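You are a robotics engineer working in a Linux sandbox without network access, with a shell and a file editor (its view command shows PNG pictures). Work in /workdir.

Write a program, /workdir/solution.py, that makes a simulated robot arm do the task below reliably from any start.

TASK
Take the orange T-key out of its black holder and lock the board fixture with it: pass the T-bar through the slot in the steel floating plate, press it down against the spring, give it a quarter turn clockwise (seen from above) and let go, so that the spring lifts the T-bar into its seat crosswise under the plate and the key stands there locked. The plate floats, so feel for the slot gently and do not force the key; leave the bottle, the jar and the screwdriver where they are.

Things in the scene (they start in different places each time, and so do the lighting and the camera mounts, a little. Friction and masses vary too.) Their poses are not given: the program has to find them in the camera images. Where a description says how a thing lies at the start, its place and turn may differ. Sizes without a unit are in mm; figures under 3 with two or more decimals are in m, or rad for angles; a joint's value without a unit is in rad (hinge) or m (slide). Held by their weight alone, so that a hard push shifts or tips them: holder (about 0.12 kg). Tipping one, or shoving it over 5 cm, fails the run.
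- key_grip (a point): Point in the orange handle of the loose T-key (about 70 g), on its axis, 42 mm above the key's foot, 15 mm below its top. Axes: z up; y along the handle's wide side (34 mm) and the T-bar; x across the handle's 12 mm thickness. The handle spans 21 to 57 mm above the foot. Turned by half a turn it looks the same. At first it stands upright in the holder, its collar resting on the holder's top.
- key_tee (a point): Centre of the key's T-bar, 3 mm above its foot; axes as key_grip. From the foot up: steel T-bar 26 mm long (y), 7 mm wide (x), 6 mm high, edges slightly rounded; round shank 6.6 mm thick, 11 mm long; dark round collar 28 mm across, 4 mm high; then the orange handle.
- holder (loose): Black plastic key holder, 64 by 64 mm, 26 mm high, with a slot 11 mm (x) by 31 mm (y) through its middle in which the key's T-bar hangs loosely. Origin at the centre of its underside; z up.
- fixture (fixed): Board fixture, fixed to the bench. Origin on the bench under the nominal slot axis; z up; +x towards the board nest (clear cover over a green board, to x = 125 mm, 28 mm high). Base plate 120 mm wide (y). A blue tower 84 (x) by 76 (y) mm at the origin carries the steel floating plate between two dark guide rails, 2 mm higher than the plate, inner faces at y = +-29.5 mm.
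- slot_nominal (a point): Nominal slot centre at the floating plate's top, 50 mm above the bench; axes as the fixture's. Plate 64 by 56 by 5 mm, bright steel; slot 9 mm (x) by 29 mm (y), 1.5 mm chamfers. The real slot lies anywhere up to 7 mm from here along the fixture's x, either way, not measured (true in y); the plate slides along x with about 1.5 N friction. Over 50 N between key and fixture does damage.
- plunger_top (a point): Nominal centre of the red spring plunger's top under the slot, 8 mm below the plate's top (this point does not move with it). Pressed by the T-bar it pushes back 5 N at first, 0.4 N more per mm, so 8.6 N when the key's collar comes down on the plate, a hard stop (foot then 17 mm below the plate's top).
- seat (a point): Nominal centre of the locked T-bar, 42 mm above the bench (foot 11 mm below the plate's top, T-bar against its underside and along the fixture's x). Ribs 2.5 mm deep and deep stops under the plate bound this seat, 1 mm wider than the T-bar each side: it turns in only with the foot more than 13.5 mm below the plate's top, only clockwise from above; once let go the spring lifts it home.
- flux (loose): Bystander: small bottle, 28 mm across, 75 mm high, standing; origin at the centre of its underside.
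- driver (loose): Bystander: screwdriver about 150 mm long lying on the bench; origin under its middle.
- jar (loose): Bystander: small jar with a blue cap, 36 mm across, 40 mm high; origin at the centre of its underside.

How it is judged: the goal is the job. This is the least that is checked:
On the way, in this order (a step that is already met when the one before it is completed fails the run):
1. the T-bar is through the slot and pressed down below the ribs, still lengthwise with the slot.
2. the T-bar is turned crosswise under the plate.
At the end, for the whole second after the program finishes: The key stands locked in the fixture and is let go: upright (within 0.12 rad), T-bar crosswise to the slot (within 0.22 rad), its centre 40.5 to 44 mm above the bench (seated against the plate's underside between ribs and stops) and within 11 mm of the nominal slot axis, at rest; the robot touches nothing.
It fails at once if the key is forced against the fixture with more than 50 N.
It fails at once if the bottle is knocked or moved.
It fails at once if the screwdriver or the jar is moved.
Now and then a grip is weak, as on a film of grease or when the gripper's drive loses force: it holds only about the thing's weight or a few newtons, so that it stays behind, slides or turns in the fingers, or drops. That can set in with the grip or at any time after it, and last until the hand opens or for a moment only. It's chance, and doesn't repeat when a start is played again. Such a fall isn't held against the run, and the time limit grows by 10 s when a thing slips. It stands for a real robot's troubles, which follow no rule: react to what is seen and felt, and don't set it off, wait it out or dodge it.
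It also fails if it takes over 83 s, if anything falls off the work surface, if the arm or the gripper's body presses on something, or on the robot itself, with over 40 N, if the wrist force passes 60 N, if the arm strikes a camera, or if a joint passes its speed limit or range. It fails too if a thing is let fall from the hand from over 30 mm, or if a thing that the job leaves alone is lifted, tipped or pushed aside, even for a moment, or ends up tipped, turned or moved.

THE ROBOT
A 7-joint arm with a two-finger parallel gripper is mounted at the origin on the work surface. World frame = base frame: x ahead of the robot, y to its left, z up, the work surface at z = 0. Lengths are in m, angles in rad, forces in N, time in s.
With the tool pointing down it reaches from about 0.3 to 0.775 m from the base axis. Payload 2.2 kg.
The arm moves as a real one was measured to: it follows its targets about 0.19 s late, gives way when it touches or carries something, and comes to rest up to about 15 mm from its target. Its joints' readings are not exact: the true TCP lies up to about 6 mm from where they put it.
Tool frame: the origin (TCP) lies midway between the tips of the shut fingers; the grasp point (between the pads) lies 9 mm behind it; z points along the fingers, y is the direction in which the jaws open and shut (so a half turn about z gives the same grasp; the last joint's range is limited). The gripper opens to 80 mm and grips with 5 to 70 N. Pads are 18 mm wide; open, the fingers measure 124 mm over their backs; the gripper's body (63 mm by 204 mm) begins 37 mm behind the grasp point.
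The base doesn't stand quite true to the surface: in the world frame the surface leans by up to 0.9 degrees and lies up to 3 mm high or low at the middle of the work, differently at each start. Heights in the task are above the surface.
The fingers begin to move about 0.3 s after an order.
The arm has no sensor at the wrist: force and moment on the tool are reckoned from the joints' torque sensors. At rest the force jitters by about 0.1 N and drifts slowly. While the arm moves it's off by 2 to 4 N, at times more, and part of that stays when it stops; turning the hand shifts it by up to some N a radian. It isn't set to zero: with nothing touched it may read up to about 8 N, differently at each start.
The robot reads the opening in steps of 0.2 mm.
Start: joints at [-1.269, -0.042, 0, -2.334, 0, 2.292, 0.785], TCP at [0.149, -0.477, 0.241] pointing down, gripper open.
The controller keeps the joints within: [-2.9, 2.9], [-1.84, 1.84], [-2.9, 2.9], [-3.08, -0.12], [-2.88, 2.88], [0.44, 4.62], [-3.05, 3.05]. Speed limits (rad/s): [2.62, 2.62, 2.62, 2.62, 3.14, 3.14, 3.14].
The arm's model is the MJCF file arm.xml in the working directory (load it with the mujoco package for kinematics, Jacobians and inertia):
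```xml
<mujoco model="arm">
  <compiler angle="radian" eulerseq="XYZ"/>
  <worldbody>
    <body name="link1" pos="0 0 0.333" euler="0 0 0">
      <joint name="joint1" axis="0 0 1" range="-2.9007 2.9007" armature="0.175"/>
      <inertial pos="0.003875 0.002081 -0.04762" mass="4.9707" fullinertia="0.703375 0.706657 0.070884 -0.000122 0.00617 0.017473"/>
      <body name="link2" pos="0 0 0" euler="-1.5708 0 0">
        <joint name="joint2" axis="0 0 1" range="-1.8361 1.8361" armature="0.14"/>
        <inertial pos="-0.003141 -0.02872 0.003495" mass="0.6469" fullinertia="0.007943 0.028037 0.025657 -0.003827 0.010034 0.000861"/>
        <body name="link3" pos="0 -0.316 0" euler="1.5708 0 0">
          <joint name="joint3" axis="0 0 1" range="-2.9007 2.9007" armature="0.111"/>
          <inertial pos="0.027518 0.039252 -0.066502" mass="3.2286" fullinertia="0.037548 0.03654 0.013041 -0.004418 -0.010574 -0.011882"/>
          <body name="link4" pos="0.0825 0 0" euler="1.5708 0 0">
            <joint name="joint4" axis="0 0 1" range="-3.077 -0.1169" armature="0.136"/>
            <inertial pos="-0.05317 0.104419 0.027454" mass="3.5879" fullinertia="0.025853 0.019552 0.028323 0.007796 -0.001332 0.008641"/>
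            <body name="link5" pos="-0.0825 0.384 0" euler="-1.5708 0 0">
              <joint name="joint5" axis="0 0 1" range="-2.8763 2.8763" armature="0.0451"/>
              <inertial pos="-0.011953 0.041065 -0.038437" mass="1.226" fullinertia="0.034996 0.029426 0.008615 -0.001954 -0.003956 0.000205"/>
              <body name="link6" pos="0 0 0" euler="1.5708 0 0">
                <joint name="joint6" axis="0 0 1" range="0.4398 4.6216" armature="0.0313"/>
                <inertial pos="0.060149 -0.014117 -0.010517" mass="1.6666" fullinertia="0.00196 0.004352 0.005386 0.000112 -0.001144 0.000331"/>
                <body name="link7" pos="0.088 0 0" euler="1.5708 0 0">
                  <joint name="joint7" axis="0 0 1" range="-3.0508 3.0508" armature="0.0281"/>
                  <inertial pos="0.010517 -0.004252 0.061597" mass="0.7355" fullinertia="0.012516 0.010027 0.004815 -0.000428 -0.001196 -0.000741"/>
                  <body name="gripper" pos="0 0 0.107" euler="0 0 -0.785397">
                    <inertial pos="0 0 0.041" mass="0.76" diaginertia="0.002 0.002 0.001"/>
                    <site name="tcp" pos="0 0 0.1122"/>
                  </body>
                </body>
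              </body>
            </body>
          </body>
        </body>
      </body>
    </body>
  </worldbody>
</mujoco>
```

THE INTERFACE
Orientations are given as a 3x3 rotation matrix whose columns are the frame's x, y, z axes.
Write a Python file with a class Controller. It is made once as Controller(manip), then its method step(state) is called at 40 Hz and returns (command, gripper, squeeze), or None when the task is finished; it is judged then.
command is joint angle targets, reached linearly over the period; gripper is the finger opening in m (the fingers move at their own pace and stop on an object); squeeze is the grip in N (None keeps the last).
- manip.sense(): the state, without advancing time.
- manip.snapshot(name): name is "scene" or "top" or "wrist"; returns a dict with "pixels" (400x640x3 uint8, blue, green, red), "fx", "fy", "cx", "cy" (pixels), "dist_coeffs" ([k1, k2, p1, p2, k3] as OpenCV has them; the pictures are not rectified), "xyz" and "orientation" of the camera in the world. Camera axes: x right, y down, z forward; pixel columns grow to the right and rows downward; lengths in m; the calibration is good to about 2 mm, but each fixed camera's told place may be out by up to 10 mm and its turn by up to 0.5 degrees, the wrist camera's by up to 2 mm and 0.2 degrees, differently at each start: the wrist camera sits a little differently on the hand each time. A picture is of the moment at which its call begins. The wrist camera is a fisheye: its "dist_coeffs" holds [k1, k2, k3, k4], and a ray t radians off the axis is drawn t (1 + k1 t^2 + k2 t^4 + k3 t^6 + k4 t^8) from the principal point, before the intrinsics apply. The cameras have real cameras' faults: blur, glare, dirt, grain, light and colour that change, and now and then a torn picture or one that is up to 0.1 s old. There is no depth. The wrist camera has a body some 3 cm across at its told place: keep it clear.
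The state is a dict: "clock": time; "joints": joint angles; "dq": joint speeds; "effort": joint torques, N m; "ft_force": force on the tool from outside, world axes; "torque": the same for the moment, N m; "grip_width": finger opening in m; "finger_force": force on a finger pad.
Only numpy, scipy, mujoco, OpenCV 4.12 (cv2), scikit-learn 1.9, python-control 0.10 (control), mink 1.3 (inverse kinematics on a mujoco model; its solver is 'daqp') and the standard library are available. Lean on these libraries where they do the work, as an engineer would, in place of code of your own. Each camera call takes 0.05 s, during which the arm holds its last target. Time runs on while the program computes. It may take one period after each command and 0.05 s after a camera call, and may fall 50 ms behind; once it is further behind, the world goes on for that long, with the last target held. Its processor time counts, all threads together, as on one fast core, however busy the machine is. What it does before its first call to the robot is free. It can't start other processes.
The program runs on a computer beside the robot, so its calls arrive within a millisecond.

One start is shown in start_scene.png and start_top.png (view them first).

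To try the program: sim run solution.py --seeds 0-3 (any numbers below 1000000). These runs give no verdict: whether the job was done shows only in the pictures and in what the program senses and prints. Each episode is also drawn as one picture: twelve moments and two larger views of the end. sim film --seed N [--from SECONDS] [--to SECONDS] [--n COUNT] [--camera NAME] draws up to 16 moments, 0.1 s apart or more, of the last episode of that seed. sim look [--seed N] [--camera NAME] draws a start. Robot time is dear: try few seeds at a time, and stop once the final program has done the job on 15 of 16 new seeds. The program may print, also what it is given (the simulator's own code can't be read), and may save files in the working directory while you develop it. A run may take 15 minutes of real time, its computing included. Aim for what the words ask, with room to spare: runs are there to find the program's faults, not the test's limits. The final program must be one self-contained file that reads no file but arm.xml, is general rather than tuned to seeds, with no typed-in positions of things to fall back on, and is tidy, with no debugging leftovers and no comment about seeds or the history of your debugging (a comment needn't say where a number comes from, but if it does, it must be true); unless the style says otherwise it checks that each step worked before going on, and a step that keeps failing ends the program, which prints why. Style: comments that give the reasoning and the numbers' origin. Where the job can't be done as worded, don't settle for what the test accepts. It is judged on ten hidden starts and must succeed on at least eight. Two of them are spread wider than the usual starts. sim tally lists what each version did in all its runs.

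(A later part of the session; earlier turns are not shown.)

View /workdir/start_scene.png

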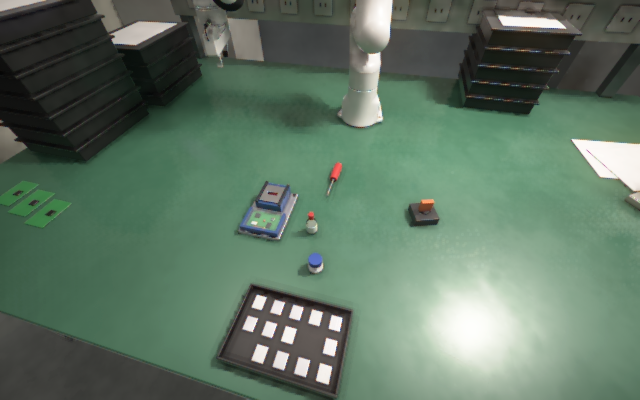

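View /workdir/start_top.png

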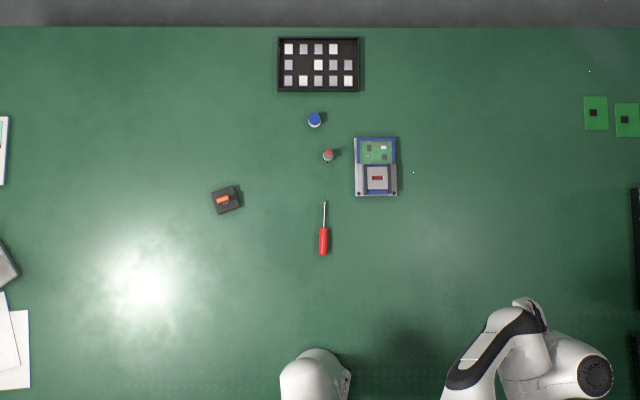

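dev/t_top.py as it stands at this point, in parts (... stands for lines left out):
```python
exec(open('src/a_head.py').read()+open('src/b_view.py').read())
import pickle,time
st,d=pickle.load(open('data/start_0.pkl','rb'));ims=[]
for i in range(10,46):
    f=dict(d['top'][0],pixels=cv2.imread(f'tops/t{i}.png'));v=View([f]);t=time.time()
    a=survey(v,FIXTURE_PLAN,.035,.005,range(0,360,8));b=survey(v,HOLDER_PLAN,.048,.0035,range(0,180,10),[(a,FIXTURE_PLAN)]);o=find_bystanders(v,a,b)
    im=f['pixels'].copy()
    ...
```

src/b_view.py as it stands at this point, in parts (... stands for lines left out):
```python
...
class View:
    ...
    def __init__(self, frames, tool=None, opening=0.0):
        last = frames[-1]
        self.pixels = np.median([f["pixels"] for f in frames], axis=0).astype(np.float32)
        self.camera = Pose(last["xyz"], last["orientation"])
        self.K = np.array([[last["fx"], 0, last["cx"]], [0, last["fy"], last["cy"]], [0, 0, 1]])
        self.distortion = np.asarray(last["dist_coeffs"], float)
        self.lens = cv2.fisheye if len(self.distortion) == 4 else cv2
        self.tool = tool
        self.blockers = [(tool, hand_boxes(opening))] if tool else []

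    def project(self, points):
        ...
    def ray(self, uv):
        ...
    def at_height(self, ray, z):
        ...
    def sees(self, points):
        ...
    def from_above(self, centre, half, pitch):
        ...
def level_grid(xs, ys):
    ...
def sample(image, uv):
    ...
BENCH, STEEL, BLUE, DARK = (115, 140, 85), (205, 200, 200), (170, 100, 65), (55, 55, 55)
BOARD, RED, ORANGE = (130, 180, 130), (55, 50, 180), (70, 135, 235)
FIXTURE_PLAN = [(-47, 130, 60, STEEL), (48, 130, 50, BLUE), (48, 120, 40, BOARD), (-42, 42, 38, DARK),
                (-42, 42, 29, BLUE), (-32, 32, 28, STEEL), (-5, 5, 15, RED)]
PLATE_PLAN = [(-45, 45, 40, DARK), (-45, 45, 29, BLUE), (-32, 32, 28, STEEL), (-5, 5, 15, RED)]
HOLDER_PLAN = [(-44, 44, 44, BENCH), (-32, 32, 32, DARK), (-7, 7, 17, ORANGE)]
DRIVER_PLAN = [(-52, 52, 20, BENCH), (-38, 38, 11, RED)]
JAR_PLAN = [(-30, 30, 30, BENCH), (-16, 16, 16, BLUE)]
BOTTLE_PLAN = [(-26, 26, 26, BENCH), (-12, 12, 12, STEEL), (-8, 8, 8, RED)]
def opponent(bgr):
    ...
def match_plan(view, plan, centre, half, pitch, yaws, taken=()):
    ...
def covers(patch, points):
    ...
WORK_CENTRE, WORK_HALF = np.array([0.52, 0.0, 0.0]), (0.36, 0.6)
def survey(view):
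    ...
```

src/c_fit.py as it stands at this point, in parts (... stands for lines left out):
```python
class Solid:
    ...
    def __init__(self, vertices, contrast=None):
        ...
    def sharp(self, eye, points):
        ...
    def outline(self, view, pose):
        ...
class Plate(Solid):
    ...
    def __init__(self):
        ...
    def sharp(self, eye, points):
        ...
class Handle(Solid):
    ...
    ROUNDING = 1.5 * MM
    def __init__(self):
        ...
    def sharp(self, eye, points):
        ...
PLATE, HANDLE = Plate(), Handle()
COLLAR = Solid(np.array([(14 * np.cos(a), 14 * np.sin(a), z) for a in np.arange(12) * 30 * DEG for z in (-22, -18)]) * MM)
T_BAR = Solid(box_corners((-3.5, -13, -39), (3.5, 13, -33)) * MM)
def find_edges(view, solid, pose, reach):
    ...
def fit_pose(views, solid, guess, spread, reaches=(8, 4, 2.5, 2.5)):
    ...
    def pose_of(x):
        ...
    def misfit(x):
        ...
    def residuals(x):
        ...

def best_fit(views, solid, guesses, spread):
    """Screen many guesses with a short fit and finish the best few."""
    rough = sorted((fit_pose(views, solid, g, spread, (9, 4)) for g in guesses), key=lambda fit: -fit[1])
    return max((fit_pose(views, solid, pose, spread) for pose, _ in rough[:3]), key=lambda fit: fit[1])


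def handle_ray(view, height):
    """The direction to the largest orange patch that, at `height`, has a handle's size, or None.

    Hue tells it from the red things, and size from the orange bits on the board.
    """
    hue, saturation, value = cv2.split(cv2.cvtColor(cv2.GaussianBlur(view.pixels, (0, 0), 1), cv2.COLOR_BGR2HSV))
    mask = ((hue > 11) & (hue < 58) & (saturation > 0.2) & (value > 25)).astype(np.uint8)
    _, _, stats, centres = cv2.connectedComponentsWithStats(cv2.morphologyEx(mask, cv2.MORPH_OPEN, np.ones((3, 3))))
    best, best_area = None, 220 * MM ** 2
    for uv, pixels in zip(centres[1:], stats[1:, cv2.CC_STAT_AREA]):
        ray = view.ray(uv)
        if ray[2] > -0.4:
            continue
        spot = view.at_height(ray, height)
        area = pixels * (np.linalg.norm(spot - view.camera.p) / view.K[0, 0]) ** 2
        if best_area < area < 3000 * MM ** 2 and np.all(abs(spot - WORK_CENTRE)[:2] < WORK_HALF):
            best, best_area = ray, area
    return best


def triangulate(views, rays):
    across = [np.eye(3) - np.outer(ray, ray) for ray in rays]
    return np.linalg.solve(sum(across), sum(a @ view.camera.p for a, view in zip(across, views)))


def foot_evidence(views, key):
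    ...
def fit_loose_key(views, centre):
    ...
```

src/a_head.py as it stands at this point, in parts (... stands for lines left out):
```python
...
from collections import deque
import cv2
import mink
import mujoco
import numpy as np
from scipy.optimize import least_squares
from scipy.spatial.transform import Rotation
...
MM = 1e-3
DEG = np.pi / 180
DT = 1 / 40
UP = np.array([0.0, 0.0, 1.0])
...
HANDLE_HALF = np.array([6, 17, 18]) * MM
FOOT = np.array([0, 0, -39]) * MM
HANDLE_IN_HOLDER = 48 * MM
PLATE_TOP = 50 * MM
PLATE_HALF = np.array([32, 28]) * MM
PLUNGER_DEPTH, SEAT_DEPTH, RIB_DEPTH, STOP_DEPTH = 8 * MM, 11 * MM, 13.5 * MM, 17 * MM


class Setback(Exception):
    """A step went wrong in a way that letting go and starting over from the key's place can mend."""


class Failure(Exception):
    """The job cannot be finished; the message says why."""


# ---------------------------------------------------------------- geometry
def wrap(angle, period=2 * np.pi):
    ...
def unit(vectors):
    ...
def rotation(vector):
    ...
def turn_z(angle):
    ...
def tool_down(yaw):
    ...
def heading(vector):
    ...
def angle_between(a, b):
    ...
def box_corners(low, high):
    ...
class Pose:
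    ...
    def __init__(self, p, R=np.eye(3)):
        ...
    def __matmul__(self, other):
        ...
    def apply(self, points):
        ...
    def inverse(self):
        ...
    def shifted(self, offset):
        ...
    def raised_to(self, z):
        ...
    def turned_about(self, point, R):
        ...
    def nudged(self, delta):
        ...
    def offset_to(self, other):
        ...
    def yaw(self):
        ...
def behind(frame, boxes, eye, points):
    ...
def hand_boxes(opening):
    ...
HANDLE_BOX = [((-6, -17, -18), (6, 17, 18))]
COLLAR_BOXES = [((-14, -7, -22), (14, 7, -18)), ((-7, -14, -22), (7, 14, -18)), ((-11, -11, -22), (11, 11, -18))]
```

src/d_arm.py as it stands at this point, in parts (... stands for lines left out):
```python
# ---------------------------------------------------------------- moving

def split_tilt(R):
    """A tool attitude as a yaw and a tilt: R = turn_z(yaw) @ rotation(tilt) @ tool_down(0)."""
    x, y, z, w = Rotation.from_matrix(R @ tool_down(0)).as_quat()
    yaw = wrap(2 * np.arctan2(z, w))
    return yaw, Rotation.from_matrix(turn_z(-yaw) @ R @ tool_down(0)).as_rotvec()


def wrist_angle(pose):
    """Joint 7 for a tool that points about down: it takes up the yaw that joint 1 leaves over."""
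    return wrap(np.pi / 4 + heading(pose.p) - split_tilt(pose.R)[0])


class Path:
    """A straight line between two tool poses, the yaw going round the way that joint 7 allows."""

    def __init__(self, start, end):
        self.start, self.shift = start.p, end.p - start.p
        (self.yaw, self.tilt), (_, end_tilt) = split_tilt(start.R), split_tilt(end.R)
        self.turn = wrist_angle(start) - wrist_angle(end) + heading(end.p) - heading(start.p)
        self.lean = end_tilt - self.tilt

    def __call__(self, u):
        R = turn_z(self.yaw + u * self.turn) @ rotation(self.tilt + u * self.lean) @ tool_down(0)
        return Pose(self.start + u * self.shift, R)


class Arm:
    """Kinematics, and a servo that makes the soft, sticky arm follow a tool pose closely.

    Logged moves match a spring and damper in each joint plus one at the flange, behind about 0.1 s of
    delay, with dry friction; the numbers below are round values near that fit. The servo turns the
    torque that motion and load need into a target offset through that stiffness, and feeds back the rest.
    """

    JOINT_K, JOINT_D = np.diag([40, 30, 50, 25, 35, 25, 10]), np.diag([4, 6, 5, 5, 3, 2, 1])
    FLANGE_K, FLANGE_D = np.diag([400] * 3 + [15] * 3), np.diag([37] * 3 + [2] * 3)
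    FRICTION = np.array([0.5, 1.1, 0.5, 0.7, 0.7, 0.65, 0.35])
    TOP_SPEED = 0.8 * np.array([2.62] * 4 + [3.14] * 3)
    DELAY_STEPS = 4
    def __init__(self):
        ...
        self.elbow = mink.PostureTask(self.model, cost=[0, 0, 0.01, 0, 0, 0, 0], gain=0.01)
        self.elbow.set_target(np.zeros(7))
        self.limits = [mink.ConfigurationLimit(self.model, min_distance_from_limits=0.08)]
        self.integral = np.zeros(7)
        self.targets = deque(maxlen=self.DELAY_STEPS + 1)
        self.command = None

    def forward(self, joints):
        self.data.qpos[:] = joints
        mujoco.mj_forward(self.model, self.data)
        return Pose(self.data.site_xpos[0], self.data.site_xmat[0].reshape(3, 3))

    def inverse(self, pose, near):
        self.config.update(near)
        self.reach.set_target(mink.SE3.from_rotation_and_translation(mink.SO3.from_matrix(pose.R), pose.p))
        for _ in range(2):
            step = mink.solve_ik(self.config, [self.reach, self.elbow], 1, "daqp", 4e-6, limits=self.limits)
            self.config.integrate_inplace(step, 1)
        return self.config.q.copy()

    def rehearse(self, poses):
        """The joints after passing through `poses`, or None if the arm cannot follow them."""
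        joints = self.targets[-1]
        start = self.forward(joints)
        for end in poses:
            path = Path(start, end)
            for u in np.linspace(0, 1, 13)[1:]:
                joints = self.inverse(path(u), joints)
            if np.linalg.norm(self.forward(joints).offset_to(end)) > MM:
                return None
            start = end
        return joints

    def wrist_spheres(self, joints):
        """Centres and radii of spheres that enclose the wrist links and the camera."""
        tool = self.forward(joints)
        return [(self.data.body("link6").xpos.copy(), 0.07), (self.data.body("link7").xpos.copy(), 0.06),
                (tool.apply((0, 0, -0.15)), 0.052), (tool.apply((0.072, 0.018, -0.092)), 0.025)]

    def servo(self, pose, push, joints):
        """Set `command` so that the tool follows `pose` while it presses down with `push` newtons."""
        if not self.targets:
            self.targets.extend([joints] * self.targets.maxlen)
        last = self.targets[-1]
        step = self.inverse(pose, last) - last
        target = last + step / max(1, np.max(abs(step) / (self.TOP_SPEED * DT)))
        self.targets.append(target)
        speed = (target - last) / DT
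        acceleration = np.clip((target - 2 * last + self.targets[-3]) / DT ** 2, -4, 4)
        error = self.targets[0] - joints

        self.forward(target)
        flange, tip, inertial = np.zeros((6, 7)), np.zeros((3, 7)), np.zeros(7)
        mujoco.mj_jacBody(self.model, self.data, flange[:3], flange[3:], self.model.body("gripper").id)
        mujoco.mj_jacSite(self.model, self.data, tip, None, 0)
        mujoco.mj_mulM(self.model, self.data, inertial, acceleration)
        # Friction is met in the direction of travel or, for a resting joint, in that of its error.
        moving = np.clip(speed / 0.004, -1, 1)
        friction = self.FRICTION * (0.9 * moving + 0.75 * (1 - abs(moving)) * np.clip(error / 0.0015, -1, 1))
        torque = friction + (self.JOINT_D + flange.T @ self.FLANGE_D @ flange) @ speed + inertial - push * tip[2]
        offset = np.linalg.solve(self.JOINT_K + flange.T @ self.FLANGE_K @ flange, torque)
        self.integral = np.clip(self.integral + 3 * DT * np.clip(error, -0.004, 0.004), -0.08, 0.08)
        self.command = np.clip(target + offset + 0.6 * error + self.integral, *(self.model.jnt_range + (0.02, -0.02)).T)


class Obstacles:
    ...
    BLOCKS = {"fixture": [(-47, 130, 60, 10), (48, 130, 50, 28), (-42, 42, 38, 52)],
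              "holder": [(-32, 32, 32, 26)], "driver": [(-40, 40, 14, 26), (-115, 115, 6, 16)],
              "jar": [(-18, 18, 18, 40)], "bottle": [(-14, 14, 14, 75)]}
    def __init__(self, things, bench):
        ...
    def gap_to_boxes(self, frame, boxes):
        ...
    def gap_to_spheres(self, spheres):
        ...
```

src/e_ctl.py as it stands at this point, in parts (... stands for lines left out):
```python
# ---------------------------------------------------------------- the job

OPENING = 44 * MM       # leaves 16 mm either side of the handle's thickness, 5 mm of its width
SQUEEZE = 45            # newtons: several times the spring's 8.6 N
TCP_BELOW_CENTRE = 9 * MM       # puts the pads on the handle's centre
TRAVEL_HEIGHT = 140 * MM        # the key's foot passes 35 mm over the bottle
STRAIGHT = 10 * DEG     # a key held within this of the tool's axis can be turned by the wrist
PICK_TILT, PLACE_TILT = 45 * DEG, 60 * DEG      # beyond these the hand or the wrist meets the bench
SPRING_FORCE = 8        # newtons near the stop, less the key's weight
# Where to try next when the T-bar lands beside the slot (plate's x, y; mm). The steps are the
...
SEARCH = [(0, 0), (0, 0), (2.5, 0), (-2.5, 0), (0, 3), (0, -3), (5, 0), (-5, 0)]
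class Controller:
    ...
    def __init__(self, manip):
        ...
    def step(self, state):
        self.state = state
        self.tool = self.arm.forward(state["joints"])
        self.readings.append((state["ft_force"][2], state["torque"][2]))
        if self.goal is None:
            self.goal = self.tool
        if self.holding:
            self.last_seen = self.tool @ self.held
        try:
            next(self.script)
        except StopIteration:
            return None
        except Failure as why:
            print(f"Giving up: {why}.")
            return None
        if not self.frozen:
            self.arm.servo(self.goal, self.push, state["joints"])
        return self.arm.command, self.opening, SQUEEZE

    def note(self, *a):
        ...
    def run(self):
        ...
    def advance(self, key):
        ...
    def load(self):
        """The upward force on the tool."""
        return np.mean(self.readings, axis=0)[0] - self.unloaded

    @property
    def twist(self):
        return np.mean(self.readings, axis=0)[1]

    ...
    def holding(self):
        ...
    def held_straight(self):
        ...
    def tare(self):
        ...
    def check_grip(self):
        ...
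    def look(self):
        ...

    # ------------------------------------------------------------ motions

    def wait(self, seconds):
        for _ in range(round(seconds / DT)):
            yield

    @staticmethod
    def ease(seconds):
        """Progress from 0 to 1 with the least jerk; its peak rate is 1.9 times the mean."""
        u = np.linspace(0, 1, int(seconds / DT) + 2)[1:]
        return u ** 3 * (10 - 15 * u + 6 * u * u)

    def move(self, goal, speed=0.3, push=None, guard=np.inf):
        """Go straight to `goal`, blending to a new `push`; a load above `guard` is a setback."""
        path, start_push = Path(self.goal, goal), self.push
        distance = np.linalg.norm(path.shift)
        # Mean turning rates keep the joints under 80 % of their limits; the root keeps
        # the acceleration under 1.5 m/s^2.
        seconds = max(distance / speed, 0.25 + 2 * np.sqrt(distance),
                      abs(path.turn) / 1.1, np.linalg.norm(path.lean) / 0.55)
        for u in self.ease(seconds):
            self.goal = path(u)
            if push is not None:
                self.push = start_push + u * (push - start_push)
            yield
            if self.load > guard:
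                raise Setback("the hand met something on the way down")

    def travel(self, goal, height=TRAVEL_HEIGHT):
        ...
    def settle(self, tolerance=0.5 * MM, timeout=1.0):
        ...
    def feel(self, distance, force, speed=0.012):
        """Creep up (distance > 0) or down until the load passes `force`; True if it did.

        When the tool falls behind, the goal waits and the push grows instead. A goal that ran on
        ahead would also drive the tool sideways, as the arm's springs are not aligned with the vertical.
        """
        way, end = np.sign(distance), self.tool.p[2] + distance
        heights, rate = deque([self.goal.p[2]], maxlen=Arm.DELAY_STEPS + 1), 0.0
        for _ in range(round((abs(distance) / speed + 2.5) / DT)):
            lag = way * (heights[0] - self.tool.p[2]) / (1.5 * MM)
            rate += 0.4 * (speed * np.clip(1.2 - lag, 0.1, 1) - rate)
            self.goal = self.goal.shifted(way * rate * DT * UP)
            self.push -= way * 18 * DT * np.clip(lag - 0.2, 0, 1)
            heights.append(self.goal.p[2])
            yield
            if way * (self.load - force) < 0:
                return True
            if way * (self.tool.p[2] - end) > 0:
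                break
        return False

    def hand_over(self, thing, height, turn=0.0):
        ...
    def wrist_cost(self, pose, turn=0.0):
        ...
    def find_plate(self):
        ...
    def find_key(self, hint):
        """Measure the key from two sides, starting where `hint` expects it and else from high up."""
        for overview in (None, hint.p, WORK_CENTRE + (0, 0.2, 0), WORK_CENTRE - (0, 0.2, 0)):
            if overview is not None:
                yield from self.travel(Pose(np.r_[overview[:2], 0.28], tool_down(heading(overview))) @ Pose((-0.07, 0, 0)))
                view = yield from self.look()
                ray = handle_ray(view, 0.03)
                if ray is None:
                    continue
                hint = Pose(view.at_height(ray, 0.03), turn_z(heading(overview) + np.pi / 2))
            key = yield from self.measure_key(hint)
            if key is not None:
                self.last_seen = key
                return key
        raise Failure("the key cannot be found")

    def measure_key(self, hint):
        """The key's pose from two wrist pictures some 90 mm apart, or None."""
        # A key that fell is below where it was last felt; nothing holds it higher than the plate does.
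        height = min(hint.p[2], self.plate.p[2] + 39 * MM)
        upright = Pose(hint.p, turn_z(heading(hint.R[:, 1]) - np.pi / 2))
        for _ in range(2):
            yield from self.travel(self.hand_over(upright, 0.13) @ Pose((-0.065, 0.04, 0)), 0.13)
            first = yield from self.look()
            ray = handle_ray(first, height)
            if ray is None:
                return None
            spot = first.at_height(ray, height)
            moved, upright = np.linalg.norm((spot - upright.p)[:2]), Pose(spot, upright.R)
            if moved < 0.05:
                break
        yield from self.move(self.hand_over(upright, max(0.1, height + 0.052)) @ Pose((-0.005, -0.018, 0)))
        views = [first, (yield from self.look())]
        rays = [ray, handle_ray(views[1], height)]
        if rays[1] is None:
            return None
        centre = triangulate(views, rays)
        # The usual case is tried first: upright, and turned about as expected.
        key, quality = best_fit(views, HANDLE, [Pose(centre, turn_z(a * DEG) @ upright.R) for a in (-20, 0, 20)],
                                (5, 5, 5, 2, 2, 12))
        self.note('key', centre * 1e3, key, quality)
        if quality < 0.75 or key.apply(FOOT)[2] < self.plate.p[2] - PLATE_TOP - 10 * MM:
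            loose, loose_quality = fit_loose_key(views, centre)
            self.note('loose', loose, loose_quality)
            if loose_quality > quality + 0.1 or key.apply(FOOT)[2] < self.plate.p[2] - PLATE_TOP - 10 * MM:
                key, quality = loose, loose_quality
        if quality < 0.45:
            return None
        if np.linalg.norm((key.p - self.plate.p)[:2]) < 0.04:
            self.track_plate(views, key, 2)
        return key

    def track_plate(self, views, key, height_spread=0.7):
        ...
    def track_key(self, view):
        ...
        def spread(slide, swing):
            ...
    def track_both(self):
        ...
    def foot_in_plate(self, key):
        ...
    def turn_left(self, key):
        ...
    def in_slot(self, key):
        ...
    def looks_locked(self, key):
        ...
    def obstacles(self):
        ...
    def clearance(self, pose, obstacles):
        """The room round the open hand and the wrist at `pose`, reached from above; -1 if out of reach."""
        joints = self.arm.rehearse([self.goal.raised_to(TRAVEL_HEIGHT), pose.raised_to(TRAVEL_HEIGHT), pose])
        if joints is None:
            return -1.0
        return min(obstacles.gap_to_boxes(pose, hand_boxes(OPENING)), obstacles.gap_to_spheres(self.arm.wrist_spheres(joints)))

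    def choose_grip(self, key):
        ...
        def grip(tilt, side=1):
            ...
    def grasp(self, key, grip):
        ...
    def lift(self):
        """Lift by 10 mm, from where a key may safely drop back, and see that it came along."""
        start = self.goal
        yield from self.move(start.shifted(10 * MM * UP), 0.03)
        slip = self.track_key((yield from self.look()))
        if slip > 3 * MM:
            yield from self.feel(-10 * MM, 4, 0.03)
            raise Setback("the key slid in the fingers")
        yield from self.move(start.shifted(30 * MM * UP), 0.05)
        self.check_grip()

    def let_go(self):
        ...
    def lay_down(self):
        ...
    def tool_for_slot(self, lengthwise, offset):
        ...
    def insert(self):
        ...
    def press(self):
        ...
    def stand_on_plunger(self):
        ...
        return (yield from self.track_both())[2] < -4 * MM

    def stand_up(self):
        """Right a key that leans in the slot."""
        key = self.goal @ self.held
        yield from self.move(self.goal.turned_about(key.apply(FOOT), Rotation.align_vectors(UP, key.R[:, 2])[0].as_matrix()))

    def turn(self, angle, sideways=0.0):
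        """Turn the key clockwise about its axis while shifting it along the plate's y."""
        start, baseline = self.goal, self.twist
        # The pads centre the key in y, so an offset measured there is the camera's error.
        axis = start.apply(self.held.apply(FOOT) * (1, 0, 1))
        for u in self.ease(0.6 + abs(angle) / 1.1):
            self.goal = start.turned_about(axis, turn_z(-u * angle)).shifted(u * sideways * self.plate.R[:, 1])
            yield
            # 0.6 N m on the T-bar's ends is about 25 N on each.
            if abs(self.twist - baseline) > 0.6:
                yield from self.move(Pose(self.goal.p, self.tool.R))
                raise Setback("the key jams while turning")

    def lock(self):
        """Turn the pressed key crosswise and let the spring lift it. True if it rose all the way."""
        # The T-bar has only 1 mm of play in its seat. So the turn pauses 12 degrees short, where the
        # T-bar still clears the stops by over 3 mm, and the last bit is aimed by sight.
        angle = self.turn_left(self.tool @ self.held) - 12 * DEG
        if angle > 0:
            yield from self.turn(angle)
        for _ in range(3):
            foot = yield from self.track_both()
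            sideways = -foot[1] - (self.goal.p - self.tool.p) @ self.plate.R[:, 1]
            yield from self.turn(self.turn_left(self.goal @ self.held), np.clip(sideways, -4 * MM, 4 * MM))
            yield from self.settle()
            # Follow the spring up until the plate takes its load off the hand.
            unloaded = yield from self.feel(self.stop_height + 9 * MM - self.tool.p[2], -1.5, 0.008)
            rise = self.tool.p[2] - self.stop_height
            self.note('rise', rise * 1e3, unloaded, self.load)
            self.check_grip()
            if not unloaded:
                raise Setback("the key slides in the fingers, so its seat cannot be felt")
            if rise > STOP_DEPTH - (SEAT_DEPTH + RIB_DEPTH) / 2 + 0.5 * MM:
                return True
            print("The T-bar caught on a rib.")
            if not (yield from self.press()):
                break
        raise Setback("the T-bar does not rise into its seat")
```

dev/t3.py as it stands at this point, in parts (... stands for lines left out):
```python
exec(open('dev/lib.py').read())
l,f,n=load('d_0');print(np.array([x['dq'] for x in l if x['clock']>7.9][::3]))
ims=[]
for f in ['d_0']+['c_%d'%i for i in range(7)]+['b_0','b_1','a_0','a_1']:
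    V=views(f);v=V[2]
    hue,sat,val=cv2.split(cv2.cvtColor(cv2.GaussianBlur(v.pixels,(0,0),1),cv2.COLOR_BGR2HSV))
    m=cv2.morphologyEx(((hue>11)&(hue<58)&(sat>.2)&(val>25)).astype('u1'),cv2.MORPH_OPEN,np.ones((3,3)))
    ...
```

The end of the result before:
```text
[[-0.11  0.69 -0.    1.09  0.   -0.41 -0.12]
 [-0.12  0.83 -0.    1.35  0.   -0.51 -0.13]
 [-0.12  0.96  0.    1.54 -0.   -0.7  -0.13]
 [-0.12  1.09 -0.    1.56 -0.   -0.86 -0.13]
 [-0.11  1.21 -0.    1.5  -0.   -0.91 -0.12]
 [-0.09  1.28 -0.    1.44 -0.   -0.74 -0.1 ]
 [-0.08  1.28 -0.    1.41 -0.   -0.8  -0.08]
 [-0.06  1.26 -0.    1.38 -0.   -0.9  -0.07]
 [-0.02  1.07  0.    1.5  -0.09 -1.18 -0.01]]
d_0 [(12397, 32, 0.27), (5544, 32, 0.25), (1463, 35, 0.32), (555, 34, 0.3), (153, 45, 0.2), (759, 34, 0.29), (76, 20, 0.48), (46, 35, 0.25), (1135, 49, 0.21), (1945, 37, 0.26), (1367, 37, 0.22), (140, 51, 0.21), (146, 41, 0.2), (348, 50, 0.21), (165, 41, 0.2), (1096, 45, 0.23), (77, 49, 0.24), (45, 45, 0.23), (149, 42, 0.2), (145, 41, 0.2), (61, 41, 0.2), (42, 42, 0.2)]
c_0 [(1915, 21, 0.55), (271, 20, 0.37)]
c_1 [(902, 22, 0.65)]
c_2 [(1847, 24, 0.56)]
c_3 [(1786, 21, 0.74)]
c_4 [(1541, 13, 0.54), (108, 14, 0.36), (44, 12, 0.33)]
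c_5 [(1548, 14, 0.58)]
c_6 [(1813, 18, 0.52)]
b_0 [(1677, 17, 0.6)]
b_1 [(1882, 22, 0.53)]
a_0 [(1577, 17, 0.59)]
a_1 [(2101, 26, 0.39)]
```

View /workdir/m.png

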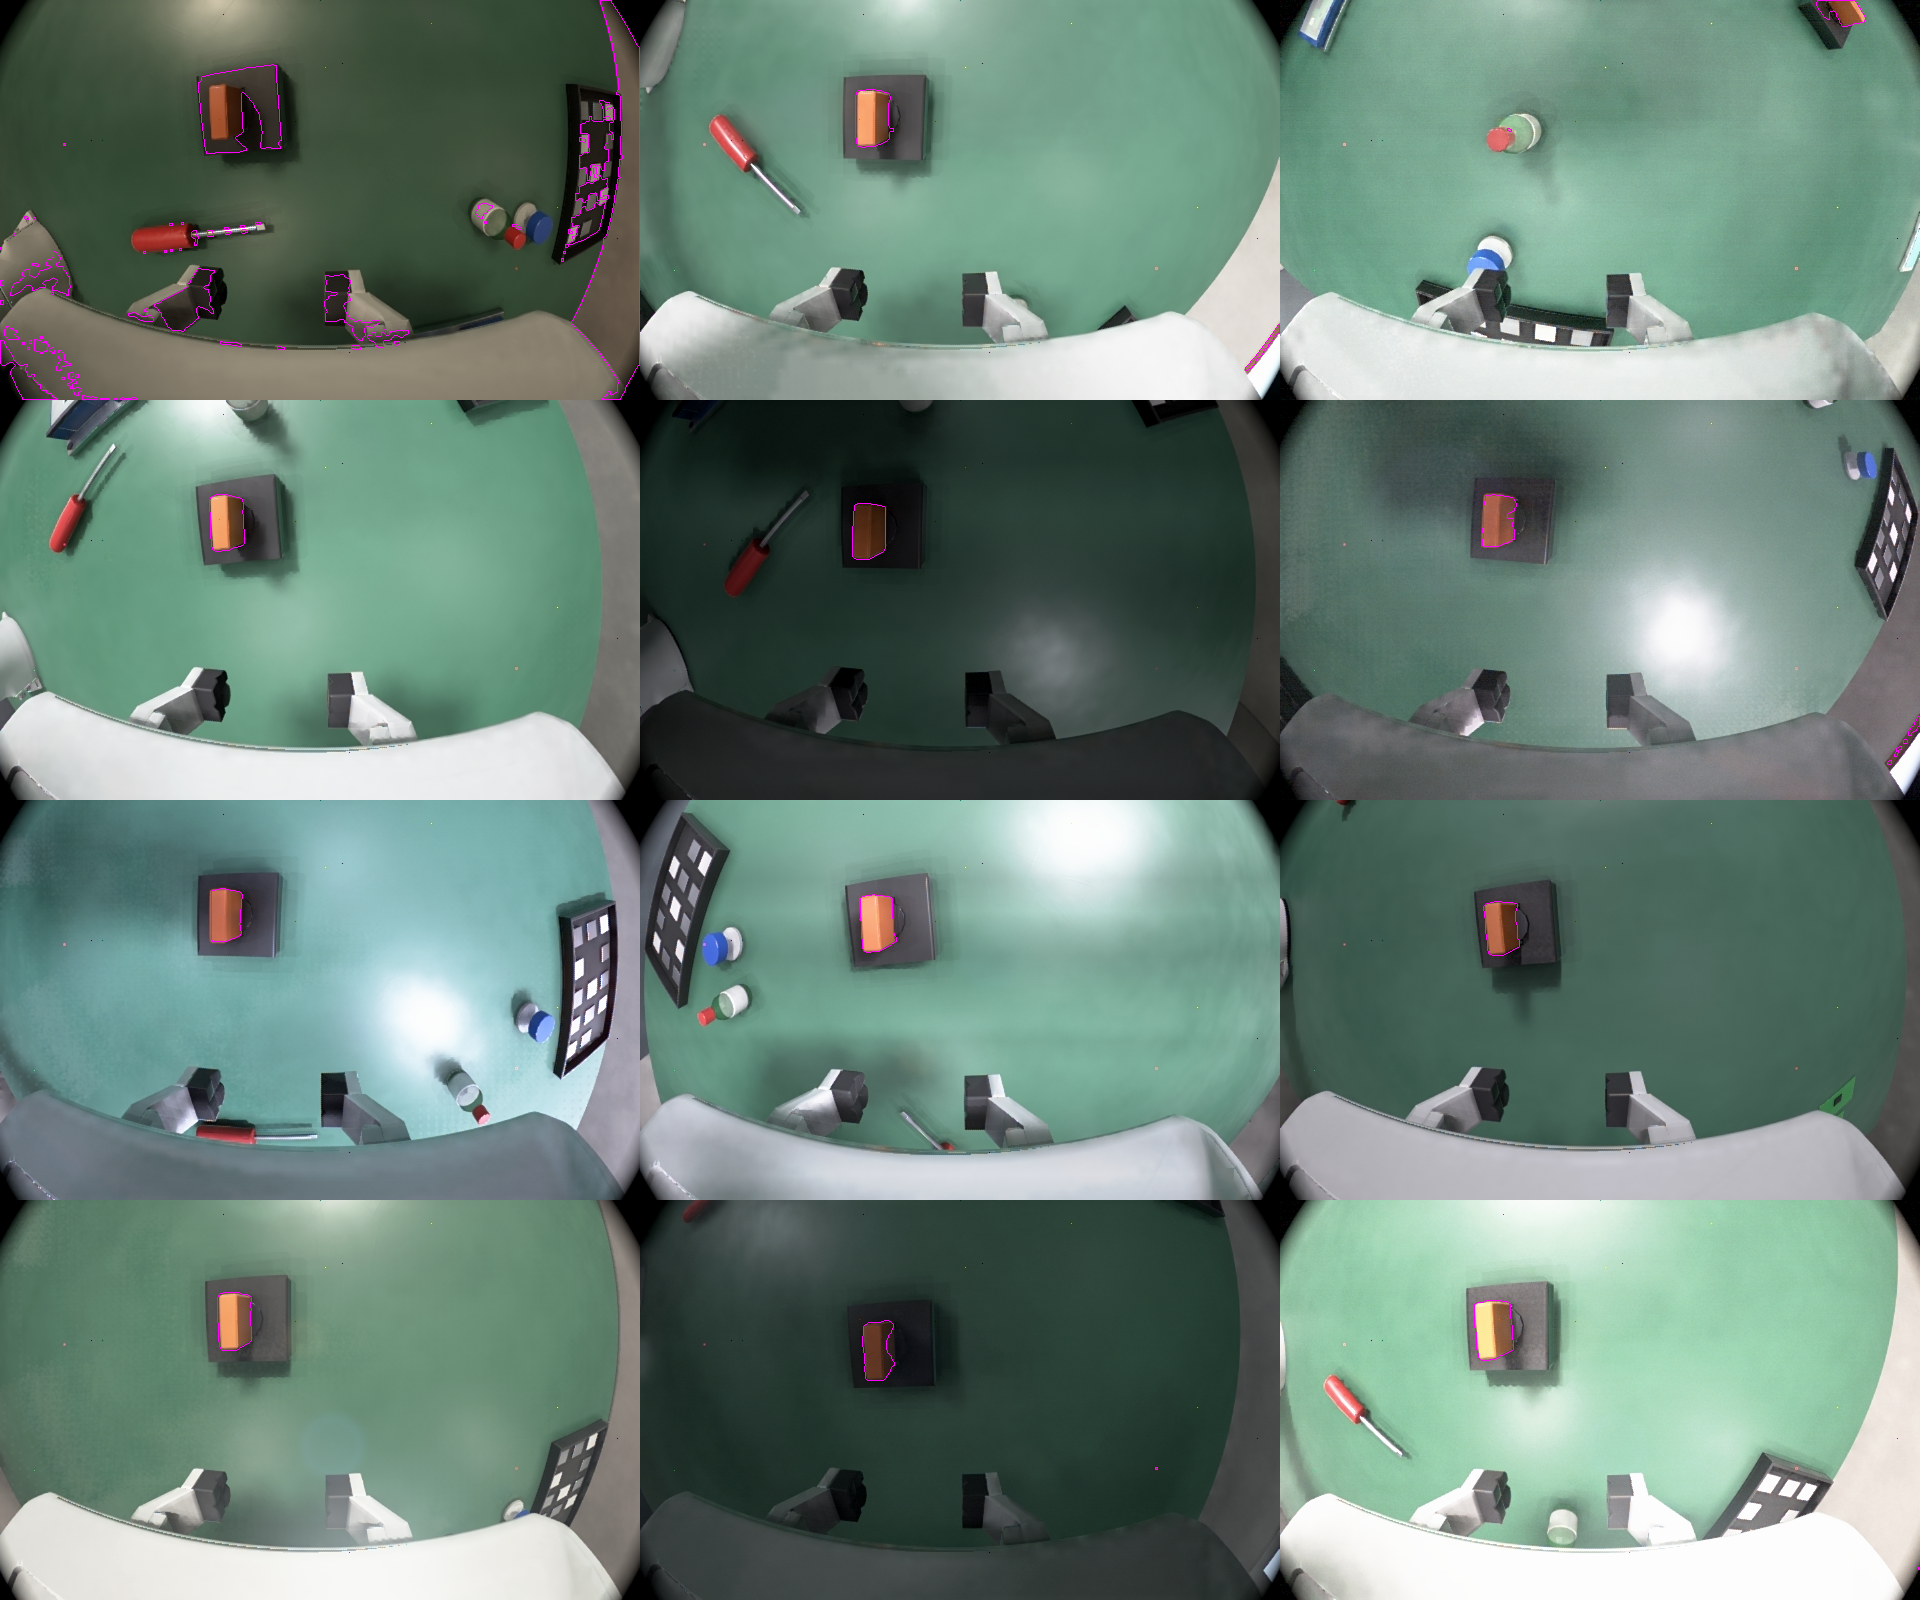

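```bash
cd /workdir; python - <<'E'
def sub(f,*pairs):
    s=open(f).read()
    for a,b in zip(pairs[::2],pairs[1::2]):
        assert s.count(a)==1,(a,s.count(a)); s=s.replace(a,b)
    open(f,'w').write(s)
open('dev/sub.py','w').write('''def sub(f,*pairs):
    s=open(f).read()
    for a,b in zip(pairs[::2],pairs[1::2]):
        assert s.count(a)==1,(a,s.count(a)); s=s.replace(a,b)
    open(f,'w').write(s)
''')
sub('src/b_view.py','''        self.blockers = [(tool, hand_boxes(opening))] if tool else []
''','''        self.blockers = []
        if tool:
            self.blockers.append((tool, hand_boxes(opening)))
            # The gripper's white body is always in the wrist picture and shows the light's colour.
            body = tool.apply((level_grid(np.arange(24, 31), np.arange(-20, 60)) - 58 * UP) * MM)
            white = np.median(sample(self.pixels, self.project(body)), axis=(0, 1)) + 2
            self.pixels *= white.mean() / white
''')
s=open('src/c_fit.py').read()
a=s.index('def handle_ray');b=s.index('def triangulate')
s=s[:a]+'''def handle_ray(view, expected):
    """The direction to the likeliest orange patch of a handle's size, or None.

    Hue tells it from the red things, and size from the orange bits on the board. Patches count
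    for more the larger, the more saturated and the nearer to the `expected` point they are.
    """
    hue, saturation, value = cv2.split(cv2.cvtColor(cv2.GaussianBlur(view.pixels, (0, 0), 1), cv2.COLOR_BGR2HSV))
    mask = ((hue > 9) & (hue < 58) & (saturation > 0.22) & (value > 20)).astype(np.uint8)
    _, labels, stats, centres = cv2.connectedComponentsWithStats(cv2.morphologyEx(mask, cv2.MORPH_OPEN, np.ones((3, 3))))
    best, best_score = None, 0.0
    for label in np.flatnonzero(stats[1:, cv2.CC_STAT_AREA] > 60) + 1:
        ray = view.ray(centres[label])
        spot = view.at_height(ray, expected[2])
        area = stats[label, cv2.CC_STAT_AREA] * (np.linalg.norm(spot - view.camera.p) / view.K[0, 0] / MM) ** 2
        if ray[2] < -0.4 and 200 < area < 3500 and REACH[0] < np.linalg.norm(spot[:2]) < REACH[1]:
            strength = min(area, 900) * saturation[labels == label].mean() ** 2
            score = strength / (0.1 + np.linalg.norm(spot - expected))
            if score > best_score:
                best, best_score = ray, score
    return best


'''+s[b:]
open('src/c_fit.py','w').write(s)
sub('src/a_head.py','''

class Setback''','''REACH = 0.3, 0.775


class Setback''')
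s=open('src/d_arm.py').read()
a=s.index('    def rehearse');b=s.index('    def wrist_spheres')
s=s[:a]+'''    def rehearse(self, path, joints):
        """The joints at 12 even moments of an eased move along `path`, or None if it is out of reach."""
        track = [joints]
        for u in ease(np.linspace(0, 1, 13)[1:]):
            track.append(self.inverse(path(u), track[-1]))
        miss = np.linalg.norm(self.forward(track[-1]).offset_to(path(1)))
        return np.array(track) if miss < 2 * MM else None

    def least_time(self, track):
        return np.max(abs(np.diff(track, axis=0)) / self.TOP_SPEED) * (len(track) - 1)

'''+s[b:]
open('src/d_arm.py','w').write(s)
sub('src/d_arm.py','''    TOP_SPEED = 0.8 * np.array([2.62] * 4 + [3.14] * 3)
''','''    # Well under the stated limits, as the elbow was seen to fall behind its target at 1.5 rad/s.
    TOP_SPEED = np.array([1.1] * 4 + [1.5, 1.5, 2.2])
''','''        if not self.targets:
            self.targets.extend([joints] * self.targets.maxlen)
''','','(self.TOP_SPEED * DT)','(1.15 * self.TOP_SPEED * DT)','''    def forward(self''','''    def start(self, joints):
        self.targets.extend([joints] * self.targets.maxlen)

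    def forward(self''','''def split_tilt''','''def ease(u):
    """Progress from 0 to 1 with the least jerk; its peak rate is 1.9 times the mean."""
    return u ** 3 * (10 - 15 * u + 6 * u * u)


def eased_steps(seconds):
    return ease(np.linspace(0, 1, int(seconds / DT) + 2)[1:])


def split_tilt''')
sub('src/e_ctl.py','''    @staticmethod
    def ease(seconds):
        """Progress from 0 to 1 with the least jerk; its peak rate is 1.9 times the mean."""
        u = np.linspace(0, 1, int(seconds / DT) + 2)[1:]
        return u ** 3 * (10 - 15 * u + 6 * u * u)

''','','''        # Mean turning rates keep the joints under 80 % of their limits; the root keeps
        # the acceleration under 1.5 m/s^2.
        seconds = max(distance / speed, 0.25 + 2 * np.sqrt(distance),
                      abs(path.turn) / 1.1, np.linalg.norm(path.lean) / 0.55)
        for u in self.ease(seconds):
''','''        track = self.arm.rehearse(path, self.arm.targets[-1])
        if track is None:
            raise Failure("the next move is out of the arm's reach")
        # The root keeps the acceleration under 1.5 m/s^2.
        seconds = max(distance / speed, 0.25 + 2 * np.sqrt(distance), 0.25 + 0.7 * np.sqrt(abs(path.turn)),
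                      np.linalg.norm(path.lean) / 0.55, self.arm.least_time(track))
        for u in eased_steps(seconds):
''','''            self.goal = self.tool
''','''            self.arm.start(state["joints"])
            self.goal = self.tool
''','''        joints = self.arm.rehearse([self.goal.raised_to(TRAVEL_HEIGHT), pose.raised_to(TRAVEL_HEIGHT), pose])
        if joints is None:
            return -1.0
''','''        stations = [self.goal, self.goal.raised_to(TRAVEL_HEIGHT), pose.raised_to(TRAVEL_HEIGHT), pose]
        joints = self.arm.targets[-1]
        for start, end in zip(stations, stations[1:]):
            track = self.arm.rehearse(Path(start, end), joints)
            if track is None or self.arm.least_time(track) > 5:
                return -1.0
            joints = track[-1]
''','handle_ray(view, 0.03)','handle_ray(view, np.r_[overview[:2], 0.03])','handle_ray(first, height)','handle_ray(first, upright.p)','handle_ray(views[1], height)','handle_ray(views[1], upright.p)',
'upright = Pose(hint.p, turn_z(heading(hint.R[:, 1]) - np.pi / 2))','upright = Pose(hint.p, turn_z(heading(hint.R[:, 1]) - np.pi / 2)).raised_to(height)',
'''        self.readings.append((state["ft_force"][2], state["torque"][2]))''','''        self.readings.append(state["ft_force"][2])''',
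'''        return np.mean(self.readings, axis=0)[0] - self.unloaded

    @property
    def twist(self):
        return np.mean(self.readings, axis=0)[1]
''','''        return np.mean(self.readings) - self.unloaded
''','''        start, baseline = self.goal, self.twist
''','''        start = self.goal
''','''        for u in self.ease(0.6 + abs(angle) / 1.1):''','''        for u in eased_steps(0.6 + abs(angle) / 1.1):''',
'''            # 0.6 N m on the T-bar's ends is about 25 N on each.
            if abs(self.twist - baseline) > 0.6:
''','''            # The torque reading drifts too much in a turn to be of use. A jam shows as a wrist that
            # lags (half a degree is normal) or as fingers that are prised apart.
            lag = self.arm.targets[0][6] - self.state["joints"][6]
            if lag > 1.5 * DEG or self.state["grip_width"] > self.width + 0.9 * MM:
''','''        angle = self.turn_left(self.tool @ self.held) - 12 * DEG
        if angle > 0:
            yield from self.turn(angle)
        for _ in range(3):
            foot = yield from self.track_both()
            sideways = -foot[1] - (self.goal.p - self.tool.p) @ self.plate.R[:, 1]
            yield from self.turn(self.turn_left(self.goal @ self.held), np.clip(sideways, -4 * MM, 4 * MM))
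''','''        if self.turn_left(self.goal @ self.held) > 12 * DEG:
            yield from self.turn(12 * DEG)
            yield from self.track_both()
        for _ in range(3):
            yield from self.turn(0.0)
''','''    def turn(self, angle, sideways=0.0):
        """Turn the key clockwise about its axis while shifting it along the plate's y."""
''','''    def turn(self, short):
        """Turn the key clockwise until it is `short` of crosswise, and centre it along the slot."""
''','''        # The pads centre the key in y,''','''        angle = self.turn_left(start @ self.held) - short
        sideways = -self.foot_in_plate(start @ self.held)[1]
        # The pads centre the key in y,''',
'''SQUEEZE = 45            # newtons: several times the spring's 8.6 N''','''SQUEEZE = 35            # newtons: holds the 14 N press, yet the jaws give before a jammed turn does damage''',
'''self.push -= way * 18 * DT * np.clip(lag - 0.2, 0, 1)''','''self.push -= way * 18 * DT * np.clip(lag - np.clip(lag, -0.5, 0.2), -1, 1)''',
'''        if slip > 3 * MM:
''','''        if slip > 3 * MM or self.state["finger_force"] < 0.5 * SQUEEZE:
''','"the key slid in the fingers"','"the grip is too weak to carry the key"')
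E
cat > dev/t4.py <<'E'
exec(open('dev/lib.py').read())
ims=[]
for f in ['d_0']+['c_%d'%i for i in range(7)]+['b_0','b_1','a_0','a_1']:
    V=views(f)
    for v in (V[2],V[-2])[:1 if f=='d_0' else 2]:
      hue,sat,val=cv2.split(cv2.cvtColor(cv2.GaussianBlur(v.pixels,(0,0),1),cv2.COLOR_BGR2HSV));hue=wrap(hue,360)
      m=cv2.morphologyEx(((hue>-30)&(hue<58)&(sat>.22)&(val>20)).astype('u1'),cv2.MORPH_OPEN,np.ones((3,3)))
      n,lab,st,c=cv2.connectedComponentsWithStats(m)
      print(f,[(st[i,4].item(),np.percentile(hue[lab==i],[15,50,85]).astype(int).tolist(),round(float(np.median(sat[lab==i])),2)) for i in range(1,n) if st[i,4]>100])
      im=v.pixels.clip(0,255).astype('u1');cv2.drawContours(im,cv2.findContours(m,0,1)[0],-1,(255,0,255))
      for a in v.project(v.tool.apply((level_grid([24,30],[-20,20,60])-58*UP).reshape(-1,3)*MM)): cv2.circle(im,a.astype(int),3,(0,0,255))
      ims.append(cv2.resize(im,None,fx=.7,fy=.7))
tile(ims,4)
E
python dev/t4.py
```

View /workdir/m.png

```text
d_0 [(1945, [15, 17, 21], 0.66), (1705, [0, 1, 10], 0.68), (417, [0, 2, 13], 0.68)]
c_0 [(1986, [11, 17, 19], 0.56), (1390, [-4, -1, 4], 0.54), (327, [4, 13, 17], 0.37)]
c_0 [(2530, [3, 10, 15], 0.46), (114, [0, 1, 6], 0.49)]
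c_1 [(945, [14, 20, 22], 0.65), (560, [0, 0, 9], 0.5)]
c_1 [(2739, [-2, 6, 16], 0.42), (825, [-1, 0, 7], 0.54)]
c_2 [(1113, [0, 0, 10], 0.65), (1991, [17, 22, 25], 0.56)]
c_2 [(144, [24, 25, 29], 0.33), (2264, [1, 7, 13], 0.36), (2571, [-2, -1, 1], 0.68)]
c_3 [(1905, [15, 17, 19], 0.75), (1388, [-2, -1, 2], 0.77)]
c_3 [(1322, [-2, -1, 2], 0.7), (2653, [17, 18, 19], 0.66)]
c_4 [(1905, [8, 11, 13], 0.56), (466, [-5, 8, 12], 0.36)]
c_4 [(133, [45, 47, 52], 0.28), (2689, [16, 19, 25], 0.52), (388, [0, 2, 9], 0.52), (386, [24, 26, 31], 0.39)]
c_5 [(2617, [-17, 10, 13], 0.64), (112, [-24, -15, -7], 0.24), (663, [-21, -1, 7], 0.28), (425, [-24, -19, -12], 0.4), (338, [-26, -20, -16], 0.49), (251, [-7, -3, 0], 0.43), (1020, [-2, -1, 3], 0.63)]
c_5 [(103, [38, 41, 42], 0.24), (2621, [4, 11, 20], 0.47), (199, [-3, -1, 3], 0.59), (126, [-21, -9, -5], 0.45), (228, [-6, -2, 0], 0.57)]
c_6 [(2090, [11, 15, 19], 0.55), (271, [0, 0, 11], 0.59)]
c_6 [(114, [25, 26, 31], 0.32), (3136, [3, 12, 14], 0.58), (111, [-18, -12, -8], 0.34), (1429, [-6, -2, -1], 0.42)]
b_0 [(1808, [16, 18, 21], 0.61)]
b_0 [(627, [0, 0, 5], 0.61), (2559, [10, 16, 18], 0.56), (278, [24, 27, 28], 0.42)]
b_1 [(1855, [18, 21, 24], 0.53)]
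b_1 [(175, [30, 31, 36], 0.3), (1036, [9, 16, 18], 0.29)]
a_0 [(380, [-12, -8, -6], 0.48), (1927, [0, 11, 12], 0.6)]
a_0 [(203, [15, 16, 18], 0.28), (1672, [-5, 7, 10], 0.48), (270, [0, 1, 15], 0.71), (246, [17, 26, 37], 0.42)]
a_1 [(2074, [22, 27, 47], 0.4), (850, [0, 1, 11], 0.46)]
a_1 [(919, [10, 29, 30], 0.28), (174, [-2, 1, 7], 0.45)]
```

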